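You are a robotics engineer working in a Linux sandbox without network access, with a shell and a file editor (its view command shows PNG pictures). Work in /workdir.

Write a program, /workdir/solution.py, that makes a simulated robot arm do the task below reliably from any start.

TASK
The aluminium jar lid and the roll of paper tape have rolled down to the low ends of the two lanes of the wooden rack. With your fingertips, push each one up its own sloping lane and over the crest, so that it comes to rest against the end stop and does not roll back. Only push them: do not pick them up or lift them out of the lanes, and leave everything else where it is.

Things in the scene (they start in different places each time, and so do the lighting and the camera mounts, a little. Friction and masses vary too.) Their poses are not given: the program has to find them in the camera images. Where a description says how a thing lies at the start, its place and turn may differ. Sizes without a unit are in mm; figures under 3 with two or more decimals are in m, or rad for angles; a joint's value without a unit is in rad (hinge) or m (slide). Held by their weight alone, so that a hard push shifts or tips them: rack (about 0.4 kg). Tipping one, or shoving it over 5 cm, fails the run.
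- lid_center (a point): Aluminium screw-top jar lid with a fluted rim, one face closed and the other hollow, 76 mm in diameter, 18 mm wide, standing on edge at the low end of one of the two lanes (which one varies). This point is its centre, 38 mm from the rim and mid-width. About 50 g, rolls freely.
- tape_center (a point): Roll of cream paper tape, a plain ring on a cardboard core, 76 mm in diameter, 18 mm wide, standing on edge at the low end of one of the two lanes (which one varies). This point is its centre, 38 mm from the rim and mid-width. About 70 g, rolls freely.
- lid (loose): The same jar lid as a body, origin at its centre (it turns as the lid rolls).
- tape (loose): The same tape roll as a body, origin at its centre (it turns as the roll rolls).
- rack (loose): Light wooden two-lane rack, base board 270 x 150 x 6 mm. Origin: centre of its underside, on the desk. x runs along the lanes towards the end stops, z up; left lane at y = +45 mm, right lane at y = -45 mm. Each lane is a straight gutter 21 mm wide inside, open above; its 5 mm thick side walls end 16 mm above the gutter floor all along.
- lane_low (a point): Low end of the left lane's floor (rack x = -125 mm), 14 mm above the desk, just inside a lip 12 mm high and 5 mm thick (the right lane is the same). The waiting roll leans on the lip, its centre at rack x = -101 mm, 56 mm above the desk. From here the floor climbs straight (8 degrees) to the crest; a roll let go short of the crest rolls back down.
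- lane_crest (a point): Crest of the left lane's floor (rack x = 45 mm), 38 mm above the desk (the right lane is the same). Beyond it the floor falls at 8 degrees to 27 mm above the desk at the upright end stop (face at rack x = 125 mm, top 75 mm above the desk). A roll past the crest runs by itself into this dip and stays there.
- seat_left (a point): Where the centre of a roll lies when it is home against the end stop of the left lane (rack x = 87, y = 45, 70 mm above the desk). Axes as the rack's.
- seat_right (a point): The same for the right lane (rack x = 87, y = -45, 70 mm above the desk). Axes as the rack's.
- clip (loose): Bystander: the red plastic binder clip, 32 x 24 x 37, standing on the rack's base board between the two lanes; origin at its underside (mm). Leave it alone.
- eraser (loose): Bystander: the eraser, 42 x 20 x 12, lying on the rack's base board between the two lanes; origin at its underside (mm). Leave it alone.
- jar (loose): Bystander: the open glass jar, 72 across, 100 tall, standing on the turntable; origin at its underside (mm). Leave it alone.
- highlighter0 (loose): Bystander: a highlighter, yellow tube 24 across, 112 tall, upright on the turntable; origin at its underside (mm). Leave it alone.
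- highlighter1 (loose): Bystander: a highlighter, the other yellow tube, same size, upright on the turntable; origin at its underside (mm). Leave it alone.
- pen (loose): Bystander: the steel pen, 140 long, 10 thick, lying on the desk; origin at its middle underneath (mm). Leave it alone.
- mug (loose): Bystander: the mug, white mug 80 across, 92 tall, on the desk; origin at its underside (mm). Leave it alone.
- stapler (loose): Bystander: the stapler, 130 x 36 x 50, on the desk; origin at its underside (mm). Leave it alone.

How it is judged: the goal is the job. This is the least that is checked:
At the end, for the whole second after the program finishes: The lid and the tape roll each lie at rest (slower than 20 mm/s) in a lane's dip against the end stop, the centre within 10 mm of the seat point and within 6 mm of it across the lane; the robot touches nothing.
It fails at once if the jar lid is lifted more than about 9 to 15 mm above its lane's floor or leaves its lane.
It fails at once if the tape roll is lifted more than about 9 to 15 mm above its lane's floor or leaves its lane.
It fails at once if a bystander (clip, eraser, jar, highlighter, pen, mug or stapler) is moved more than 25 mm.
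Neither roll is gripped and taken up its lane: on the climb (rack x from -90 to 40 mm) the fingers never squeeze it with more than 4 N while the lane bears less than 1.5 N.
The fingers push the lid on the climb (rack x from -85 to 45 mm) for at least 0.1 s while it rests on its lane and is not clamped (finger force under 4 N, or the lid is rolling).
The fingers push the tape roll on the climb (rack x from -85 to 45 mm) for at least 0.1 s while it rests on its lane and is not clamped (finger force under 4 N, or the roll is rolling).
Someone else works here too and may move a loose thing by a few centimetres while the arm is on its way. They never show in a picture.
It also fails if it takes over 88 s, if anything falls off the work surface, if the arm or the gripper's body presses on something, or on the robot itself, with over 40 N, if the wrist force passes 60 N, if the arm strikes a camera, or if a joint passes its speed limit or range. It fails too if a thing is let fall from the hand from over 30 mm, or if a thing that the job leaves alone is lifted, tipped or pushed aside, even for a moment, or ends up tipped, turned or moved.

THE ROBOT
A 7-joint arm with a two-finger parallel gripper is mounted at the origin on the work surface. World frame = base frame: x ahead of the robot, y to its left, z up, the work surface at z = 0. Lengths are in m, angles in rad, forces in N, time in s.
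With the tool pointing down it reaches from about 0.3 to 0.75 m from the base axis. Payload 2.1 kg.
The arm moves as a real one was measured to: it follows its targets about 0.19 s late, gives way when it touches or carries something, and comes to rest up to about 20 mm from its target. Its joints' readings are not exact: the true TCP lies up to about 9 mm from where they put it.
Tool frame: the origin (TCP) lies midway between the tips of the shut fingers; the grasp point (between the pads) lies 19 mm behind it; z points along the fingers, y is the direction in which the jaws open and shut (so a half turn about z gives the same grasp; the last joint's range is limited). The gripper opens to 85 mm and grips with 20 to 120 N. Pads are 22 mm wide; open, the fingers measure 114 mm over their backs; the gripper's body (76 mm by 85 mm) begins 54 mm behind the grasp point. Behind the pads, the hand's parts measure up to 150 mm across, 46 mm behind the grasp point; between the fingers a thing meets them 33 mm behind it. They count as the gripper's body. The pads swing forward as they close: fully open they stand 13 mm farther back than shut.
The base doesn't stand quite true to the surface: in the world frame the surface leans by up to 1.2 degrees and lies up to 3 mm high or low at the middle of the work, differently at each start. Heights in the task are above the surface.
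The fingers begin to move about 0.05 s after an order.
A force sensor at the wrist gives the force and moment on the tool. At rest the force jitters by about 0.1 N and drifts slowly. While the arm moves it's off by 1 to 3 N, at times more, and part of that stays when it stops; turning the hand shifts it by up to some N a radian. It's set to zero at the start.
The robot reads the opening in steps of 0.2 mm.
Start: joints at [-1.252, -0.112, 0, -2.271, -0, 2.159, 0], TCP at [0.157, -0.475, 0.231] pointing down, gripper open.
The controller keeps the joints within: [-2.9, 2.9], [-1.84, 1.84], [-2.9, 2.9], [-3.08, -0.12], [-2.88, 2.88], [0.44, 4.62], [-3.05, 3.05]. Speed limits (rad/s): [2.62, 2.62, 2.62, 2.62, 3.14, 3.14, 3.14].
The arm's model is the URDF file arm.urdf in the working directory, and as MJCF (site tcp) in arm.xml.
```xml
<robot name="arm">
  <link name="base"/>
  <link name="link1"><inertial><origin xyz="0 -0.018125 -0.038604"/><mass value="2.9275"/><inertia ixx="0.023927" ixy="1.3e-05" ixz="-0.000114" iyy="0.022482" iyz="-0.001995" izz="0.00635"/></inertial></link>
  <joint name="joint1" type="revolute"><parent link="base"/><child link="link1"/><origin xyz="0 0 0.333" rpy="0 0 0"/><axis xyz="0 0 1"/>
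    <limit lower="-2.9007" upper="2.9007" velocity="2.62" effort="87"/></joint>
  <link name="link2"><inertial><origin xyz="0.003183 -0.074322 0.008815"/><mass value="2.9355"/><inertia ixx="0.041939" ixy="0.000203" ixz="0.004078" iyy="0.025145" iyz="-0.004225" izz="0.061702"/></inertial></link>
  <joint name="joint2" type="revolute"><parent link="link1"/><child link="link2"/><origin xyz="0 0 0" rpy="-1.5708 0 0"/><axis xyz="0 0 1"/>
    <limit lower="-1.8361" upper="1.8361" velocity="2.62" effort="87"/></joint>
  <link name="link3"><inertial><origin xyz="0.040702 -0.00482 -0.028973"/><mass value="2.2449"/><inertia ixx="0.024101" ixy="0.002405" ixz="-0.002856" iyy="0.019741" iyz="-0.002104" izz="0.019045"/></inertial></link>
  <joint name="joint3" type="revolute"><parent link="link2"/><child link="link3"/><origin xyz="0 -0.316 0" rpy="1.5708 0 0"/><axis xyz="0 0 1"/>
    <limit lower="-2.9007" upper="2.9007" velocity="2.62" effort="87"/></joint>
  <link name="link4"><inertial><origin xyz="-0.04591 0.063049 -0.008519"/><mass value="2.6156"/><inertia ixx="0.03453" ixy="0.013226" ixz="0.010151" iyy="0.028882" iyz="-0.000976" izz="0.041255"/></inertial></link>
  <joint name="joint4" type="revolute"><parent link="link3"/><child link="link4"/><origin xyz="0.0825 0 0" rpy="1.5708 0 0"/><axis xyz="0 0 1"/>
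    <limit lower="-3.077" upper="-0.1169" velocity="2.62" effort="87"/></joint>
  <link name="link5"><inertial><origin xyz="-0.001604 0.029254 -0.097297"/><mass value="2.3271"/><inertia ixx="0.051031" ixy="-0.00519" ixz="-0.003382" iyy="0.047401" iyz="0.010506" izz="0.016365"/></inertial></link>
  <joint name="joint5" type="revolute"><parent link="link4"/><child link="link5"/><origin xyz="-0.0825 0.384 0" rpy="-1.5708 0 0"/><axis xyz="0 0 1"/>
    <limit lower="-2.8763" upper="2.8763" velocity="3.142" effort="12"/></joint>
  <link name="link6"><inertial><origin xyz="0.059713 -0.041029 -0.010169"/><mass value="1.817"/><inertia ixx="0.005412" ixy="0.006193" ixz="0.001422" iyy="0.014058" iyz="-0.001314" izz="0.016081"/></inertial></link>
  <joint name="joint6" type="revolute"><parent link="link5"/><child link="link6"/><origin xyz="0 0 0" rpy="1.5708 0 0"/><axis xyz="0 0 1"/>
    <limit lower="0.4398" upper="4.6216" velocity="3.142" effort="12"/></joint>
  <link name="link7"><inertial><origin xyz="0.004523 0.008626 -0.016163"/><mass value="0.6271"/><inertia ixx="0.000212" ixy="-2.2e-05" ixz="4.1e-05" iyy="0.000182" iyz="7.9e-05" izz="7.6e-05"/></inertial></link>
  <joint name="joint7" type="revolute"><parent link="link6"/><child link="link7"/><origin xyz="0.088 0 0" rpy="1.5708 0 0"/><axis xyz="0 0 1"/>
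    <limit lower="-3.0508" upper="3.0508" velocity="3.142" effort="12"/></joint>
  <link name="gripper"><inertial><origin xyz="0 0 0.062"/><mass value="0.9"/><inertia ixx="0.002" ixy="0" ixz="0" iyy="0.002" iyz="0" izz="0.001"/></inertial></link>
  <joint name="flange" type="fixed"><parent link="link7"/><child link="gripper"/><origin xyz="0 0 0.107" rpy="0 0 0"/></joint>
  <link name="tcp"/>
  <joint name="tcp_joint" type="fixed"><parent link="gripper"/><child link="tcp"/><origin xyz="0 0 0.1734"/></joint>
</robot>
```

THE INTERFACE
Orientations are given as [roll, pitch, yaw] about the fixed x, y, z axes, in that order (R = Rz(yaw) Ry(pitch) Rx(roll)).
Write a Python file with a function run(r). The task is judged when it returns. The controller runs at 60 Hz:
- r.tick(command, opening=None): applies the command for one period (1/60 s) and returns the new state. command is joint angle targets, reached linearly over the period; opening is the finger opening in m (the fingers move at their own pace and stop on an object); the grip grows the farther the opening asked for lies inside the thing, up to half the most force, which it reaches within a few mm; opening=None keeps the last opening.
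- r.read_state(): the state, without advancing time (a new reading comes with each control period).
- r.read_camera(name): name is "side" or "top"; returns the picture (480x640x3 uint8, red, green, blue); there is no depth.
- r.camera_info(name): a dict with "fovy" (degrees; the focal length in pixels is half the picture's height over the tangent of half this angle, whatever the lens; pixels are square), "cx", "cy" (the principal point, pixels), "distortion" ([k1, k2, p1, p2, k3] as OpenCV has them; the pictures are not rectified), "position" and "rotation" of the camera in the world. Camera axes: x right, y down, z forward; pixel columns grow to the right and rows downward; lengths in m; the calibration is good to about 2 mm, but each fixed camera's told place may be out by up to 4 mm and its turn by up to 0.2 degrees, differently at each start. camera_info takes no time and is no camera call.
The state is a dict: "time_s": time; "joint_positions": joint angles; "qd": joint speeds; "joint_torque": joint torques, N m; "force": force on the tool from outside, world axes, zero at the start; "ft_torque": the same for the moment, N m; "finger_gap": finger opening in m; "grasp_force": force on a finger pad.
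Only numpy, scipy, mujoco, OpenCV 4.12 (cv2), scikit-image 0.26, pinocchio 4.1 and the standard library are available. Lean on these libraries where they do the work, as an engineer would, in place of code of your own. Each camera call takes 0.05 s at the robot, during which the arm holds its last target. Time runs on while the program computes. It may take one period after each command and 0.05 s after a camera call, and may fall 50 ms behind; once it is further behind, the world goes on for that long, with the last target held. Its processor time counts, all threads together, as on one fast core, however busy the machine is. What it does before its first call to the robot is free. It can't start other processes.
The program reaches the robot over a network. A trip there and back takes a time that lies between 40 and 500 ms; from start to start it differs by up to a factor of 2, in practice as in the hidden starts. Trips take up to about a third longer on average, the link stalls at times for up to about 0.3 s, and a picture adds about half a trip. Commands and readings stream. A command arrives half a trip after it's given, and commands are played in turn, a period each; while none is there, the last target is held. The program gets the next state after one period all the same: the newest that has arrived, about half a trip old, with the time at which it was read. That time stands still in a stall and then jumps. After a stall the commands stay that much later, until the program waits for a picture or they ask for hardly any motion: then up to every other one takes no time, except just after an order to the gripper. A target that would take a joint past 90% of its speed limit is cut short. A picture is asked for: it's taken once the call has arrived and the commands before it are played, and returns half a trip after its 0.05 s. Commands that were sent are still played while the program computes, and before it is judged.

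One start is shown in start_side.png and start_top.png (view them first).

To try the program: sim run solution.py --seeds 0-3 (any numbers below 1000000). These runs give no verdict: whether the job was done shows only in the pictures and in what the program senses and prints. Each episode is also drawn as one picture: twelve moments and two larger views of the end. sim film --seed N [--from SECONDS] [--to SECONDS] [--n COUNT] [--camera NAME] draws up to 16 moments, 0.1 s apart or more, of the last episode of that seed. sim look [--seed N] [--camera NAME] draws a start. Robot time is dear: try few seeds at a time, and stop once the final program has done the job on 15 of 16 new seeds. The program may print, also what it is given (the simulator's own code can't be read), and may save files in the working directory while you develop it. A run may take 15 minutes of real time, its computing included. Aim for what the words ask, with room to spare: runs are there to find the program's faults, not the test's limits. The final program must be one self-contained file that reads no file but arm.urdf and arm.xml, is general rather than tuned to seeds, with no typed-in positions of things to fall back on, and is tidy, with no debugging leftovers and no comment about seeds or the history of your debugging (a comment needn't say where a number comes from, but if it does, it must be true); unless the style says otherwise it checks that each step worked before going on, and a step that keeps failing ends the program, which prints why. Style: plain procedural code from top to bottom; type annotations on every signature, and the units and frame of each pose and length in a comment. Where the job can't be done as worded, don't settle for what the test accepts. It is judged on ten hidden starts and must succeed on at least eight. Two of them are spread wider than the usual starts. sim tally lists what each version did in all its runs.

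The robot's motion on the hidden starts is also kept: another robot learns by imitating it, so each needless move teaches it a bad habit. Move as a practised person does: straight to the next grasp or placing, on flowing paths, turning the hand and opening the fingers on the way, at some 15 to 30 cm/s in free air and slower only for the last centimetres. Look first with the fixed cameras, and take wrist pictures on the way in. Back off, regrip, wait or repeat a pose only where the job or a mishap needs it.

View /workdir/start_side.png

View /workdir/start_top.png

```bash
cd /workdir; ls -la; cat arm.xml; sim --help; sim run --help; sim look --help; sim film --help; nproc
```

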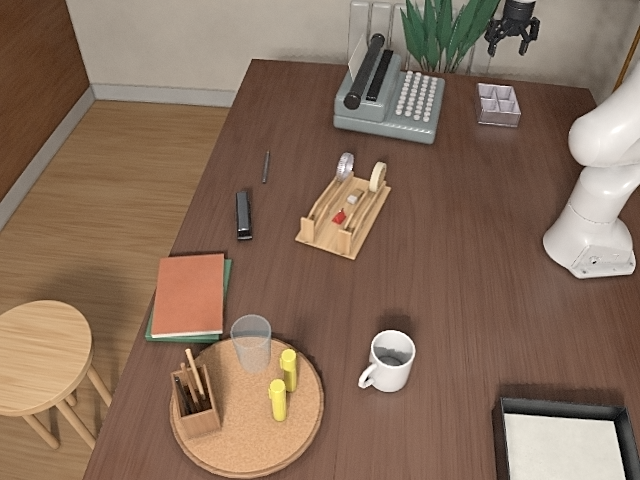

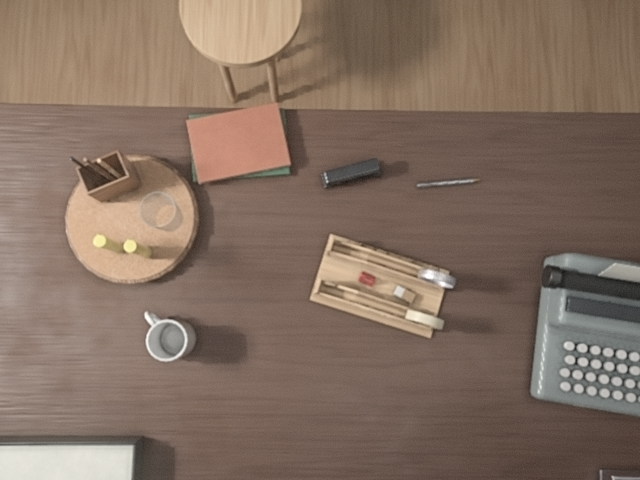

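```text
total 828
drwxr-xr-x  3 agent agent   4096 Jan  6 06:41 .
drwxr-xr-x 23 root  root    4096 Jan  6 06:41 ..
-rw-r--r--  1 agent agent   3548 Jan  1  1970 arm.urdf
-rw-r--r--  1 agent agent   2519 Jan  1  1970 arm.xml
drwxr-xr-x  2 agent agent   4096 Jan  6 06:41 pics
-rw-r--r--  1 agent agent 433671 Jan  1  1970 start_side.png
-rw-r--r--  1 agent agent 391646 Jan  1  1970 start_top.png
<mujoco model="arm">
  <compiler angle="radian" eulerseq="XYZ"/>
  <worldbody>
    <body name="link1" pos="0 0 0.333" euler="0 0 0">
      <joint name="joint1" axis="0 0 1" range="-2.9007 2.9007" armature="0.159"/>
      <inertial pos="0 -0.018125 -0.038604" mass="2.9275" fullinertia="0.023927 0.022482 0.00635 1.3e-05 -0.000114 -0.001995"/>
      <body name="link2" pos="0 0 0" euler="-1.5708 0 0">
        <joint name="joint2" axis="0 0 1" range="-1.8361 1.8361" armature="0.119"/>
        <inertial pos="0.003183 -0.074322 0.008815" mass="2.9355" fullinertia="0.041939 0.025145 0.061702 0.000203 0.004078 -0.004225"/>
        <body name="link3" pos="0 -0.316 0" euler="1.5708 0 0">
          <joint name="joint3" axis="0 0 1" range="-2.9007 2.9007" armature="0.101"/>
          <inertial pos="0.040702 -0.00482 -0.028973" mass="2.2449" fullinertia="0.024101 0.019741 0.019045 0.002405 -0.002856 -0.002104"/>
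          <body name="link4" pos="0.0825 0 0" euler="1.5708 0 0">
            <joint name="joint4" axis="0 0 1" range="-3.077 -0.1169" armature="0.0946"/>
            <inertial pos="-0.04591 0.063049 -0.008519" mass="2.6156" fullinertia="0.03453 0.028882 0.041255 0.013226 0.010151 -0.000976"/>
            <body name="link5" pos="-0.0825 0.384 0" euler="-1.5708 0 0">
              <joint name="joint5" axis="0 0 1" range="-2.8763 2.8763" armature="0.0529"/>
              <inertial pos="-0.001604 0.029254 -0.097297" mass="2.3271" fullinertia="0.051031 0.047401 0.016365 -0.00519 -0.003382 0.010506"/>
              <body name="link6" pos="0 0 0" euler="1.5708 0 0">
                <joint name="joint6" axis="0 0 1" range="0.4398 4.6216" armature="0.0323"/>
                <inertial pos="0.059713 -0.041029 -0.010169" mass="1.817" fullinertia="0.005412 0.014058 0.016081 0.006193 0.001422 -0.001314"/>
                <body name="link7" pos="0.088 0 0" euler="1.5708 0 0">
                  <joint name="joint7" axis="0 0 1" range="-3.0508 3.0508" armature="0.027"/>
                  <inertial pos="0.004523 0.008626 -0.016163" mass="0.6271" fullinertia="0.000212 0.000182 7.6e-05 -2.2e-05 4.1e-05 7.9e-05"/>
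                  <body name="gripper" pos="0 0 0.107" euler="0 0 0">
                    <inertial pos="0 0 0.062" mass="0.9" diaginertia="0.002 0.002 0.001"/>
                    <site name="tcp" pos="0 0 0.1734"/>
                  </body>
                </body>
              </body>
            </body>
          </body>
        </body>
      </body>
    </body>
  </worldbody>
</mujoco>usage: sim [-h] {run,look,film,tally} ...

positional arguments:
  {run,look,film,tally}

options:
  -h, --help            show this help message and exit
usage: sim run [-h] [--seeds SEEDS] [--film] program

positional arguments:
  program

options:
  -h, --help     show this help message and exit
  --seeds SEEDS
  --film
usage: sim look [-h] [--seed SEED] [--camera CAMERA]

options:
  -h, --help       show this help message and exit
  --seed SEED
  --camera CAMERA
usage: sim film [-h] [--seed SEED] [--from START] [--to STOP] [--n N]
                [--camera CAMERA]

options:
  -h, --help       show this help message and exit
  --seed SEED
  --from START
  --to STOP
  --n N
  --camera CAMERA
4
```

```bash
cd /workdir; mkdir -p data; cat > grab.py <<'E'
import numpy as np, cv2, pickle, time
def run(r):
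    d={'s':r.read_state()}
    for n in ('top','side'):
        d[n]=r.read_camera(n); d[n+'_info']=r.camera_info(n); print(n,d[n+'_info'], r.read_state()['time_s'])
    print(d['s'])
    pickle.dump(d,open('data/g_%d.pkl'%int(time.time()*1000),'wb'))
E
time sim run grab.py --seeds 0-3; ls data pics; time sim look --seed 5 --camera top; sim look --seed 6; ls pics
```

```text
seed 0: ran (1.92 s)
  peaks (forces smoothed over 0.04 s; joint_speed as a share of its limit): {'wrist_N': 0.07, 'joint_speed': 0.0}
  printed:
    top {'fovy': 46.25981055433994, 'cx': 312.11958818244625, 'cy': 248.7409099114052, 'distortion': array([0.03298181, 0.        , 0.        , 0.        , 0.        ]), 'position': array([0.46336336, 0.09606765, 1.20439726]), 'rotation': array([-3.01171629,  0.00900069, -1.57670752])} 0.2167
    side {'fovy': 49.079352026409595, 'cx': 319.03446027543714, 'cy': 240.17251460418254, 'distortion': array([-0.12550035,  0.        ,  0.        ,  0.        ,  0.        ]), 'position': array([0.52535448, 0.8959488 , 0.89383006]), 'rotation': array([-2.37289294, -0.01303717, -3.01726965])} 0.5333
    {'time_s': 0.0, 'joint_positions': array([-1.25200326e+00, -1.08276110e-01,  6.08114868e-06, -2.27511914e+00,
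           -1.80769722e-07,  2.15852485e+00,  5.81955046e-06]), 'qd': array([-0.00057646, -0.00051093, -0.00059128, -0.00042099,  0.00039174,
            0.00079713,  0.00076152]), 'joint_torque': array([ -0.15182269, -27.59761634,  -0.16650813,  23.85266658,
             0.65794167,   2.71797893,   0.06886974]), 'force': array([0., 0., 0.]), 'ft_torque': array([-0.00251644, -0.00162773, -0.00378513]), 'grasp_force': 0.0, 'finger_gap': 0.0855}
seed 1: ran (1.91 s)
  peaks (forces smoothed over 0.04 s; joint_speed as a share of its limit): {'wrist_N': 0.06, 'joint_speed': 0.0}
  printed:
    top {'fovy': 46.25981055433994, 'cx': 312.11958818244625, 'cy': 248.7409099114052, 'distortion': array([0.03298181, 0.        , 0.        , 0.        , 0.        ]), 'position': array([0.46822163, 0.12063719, 1.2267803 ]), 'rotation': array([-3.01895927e+00,  7.41795430e-04, -1.59089775e+00])} 0.2167
    side {'fovy': 49.079352026409595, 'cx': 319.03446027543714, 'cy': 240.17251460418254, 'distortion': array([-0.12550035,  0.        ,  0.        ,  0.        ,  0.        ]), 'position': array([0.53941143, 0.92137011, 0.89677216]), 'rotation': array([-2.36998833e+00, -1.19242279e-03, -3.05148760e+00])} 0.525
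    {'time_s': 0.0, 'joint_positions': array([-1.25199926e+00, -1.08294151e-01,  6.96340634e-07, -2.27513496e+00,
            9.00419211e-07,  2.15852556e+00, -1.44252013e-06]), 'qd': array([-5.64946585e-04, -4.15154185e-05,  6.89915459e-04,  1.00441936e-03,
            7.83695616e-04,  3.99860647e-04, -5.66824438e-04]), 'joint_torque': array([  0.38088064, -27.68821185,   0.43904618,  23.87876004,
             0.72561749,   2.73144734,   0.06753843]), 'force': array([0., 0., 0.]), 'ft_torque': array([ 0.0037352 , -0.00854598,  0.00252841]), 'grasp_force': 0.0, 'finger_gap': 0.0855}
seed 2: ran (2.02 s)
  peaks (forces smoothed over 0.04 s; joint_speed as a share of its limit): {'wrist_N': 0.06, 'joint_speed': 0.0}
  printed:
    top {'fovy': 46.25981055433994, 'cx': 312.11958818244625, 'cy': 248.7409099114052, 'distortion': array([0.03298181, 0.        , 0.        , 0.        , 0.        ]), 'position': array([0.45327361, 0.12017817, 1.22659199]), 'rotation': array([-3.00444339, -0.01352091, -1.5560328 ])} 0.2583
    side {'fovy': 49.079352026409595, 'cx': 319.03446027543714, 'cy': 240.17251460418254, 'distortion': array([-0.12550035,  0.        ,  0.        ,  0.        ,  0.        ]), 'position': array([0.5170375 , 0.91027949, 0.9281812 ]), 'rotation': array([-2.38219908e+00,  2.21373046e-03, -3.00984130e+00])} 0.6083
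    {'time_s': 0.0, 'joint_positions': array([-1.25199430e+00, -1.08267637e-01,  3.14899584e-06, -2.27511684e+00,
           -3.10683288e-06,  2.15854013e+00,  1.01000713e-06]), 'qd': array([ 0.00040872,  0.00017732,  0.00039059, -0.00107102,  0.00022475,
           -0.00048063,  0.00027094]), 'joint_torque': array([-2.76493041e-01, -2.75552210e+01, -3.74785258e-01,  2.38634999e+01,
            6.77070091e-01,  2.72588590e+00, -9.73041545e-03]), 'force': array([0., 0., 0.]), 'ft_torque': array([ 0.0009407 ,  0.00490768, -0.00267291]), 'grasp_force': 0.0, 'finger_gap': 0.0855}
seed 3: ran (1.95 s)
  peaks (forces smoothed over 0.04 s; joint_speed as a share of its limit): {'wrist_N': 0.09, 'joint_speed': 0.0}
  printed:
    top {'fovy': 46.25981055433994, 'cx': 312.11958818244625, 'cy': 248.7409099114052, 'distortion': array([0.03298181, 0.        , 0.        , 0.        , 0.        ]), 'position': array([0.44651206, 0.11322251, 1.22362809]), 'rotation': array([-3.01709345,  0.01409344, -1.54733209])} 0.2333
    side {'fovy': 49.079352026409595, 'cx': 319.03446027543714, 'cy': 240.17251460418254, 'distortion': array([-0.12550035,  0.        ,  0.        ,  0.        ,  0.        ]), 'position': array([0.48712235, 0.92270885, 0.88230527]), 'rotation': array([-2.33768193,  0.0129755 , -3.02204841])} 0.5583
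    {'time_s': 0.0, 'joint_positions': array([-1.25199789e+00, -1.08315437e-01,  2.22208053e-05, -2.27514711e+00,
            6.19430074e-06,  2.15852531e+00,  2.21126433e-06]), 'qd': array([ 1.70813732e-05,  2.93672441e-04,  3.12530084e-05, -2.69579741e-04,
           -1.13301947e-04,  2.65778127e-04, -1.20812993e-03]), 'joint_torque': array([ -0.54562552, -27.84604314,  -0.70870523,  23.67794877,
             0.6653134 ,   2.74220142,   0.08434825]), 'force': array([0., 0., 0.]), 'ft_torque': array([-0.00248594, -0.00345591, -0.00528468]), 'grasp_force': 0.0, 'finger_gap': 0.0855}
4 run
data:
g_1799217707534.pkl
g_1799217707579.pkl
g_1799217707675.pkl
g_1799217707790.pkl

pics:
picture: /workdir/pics/look_1.png
picture: /workdir/pics/look_2.png
look_1.png
look_2.png

real	0m4.212s
user	0m0.031s
sys	0m0.003s

real	0m1.843s
user	0m0.026s
sys	0m0.006s
```

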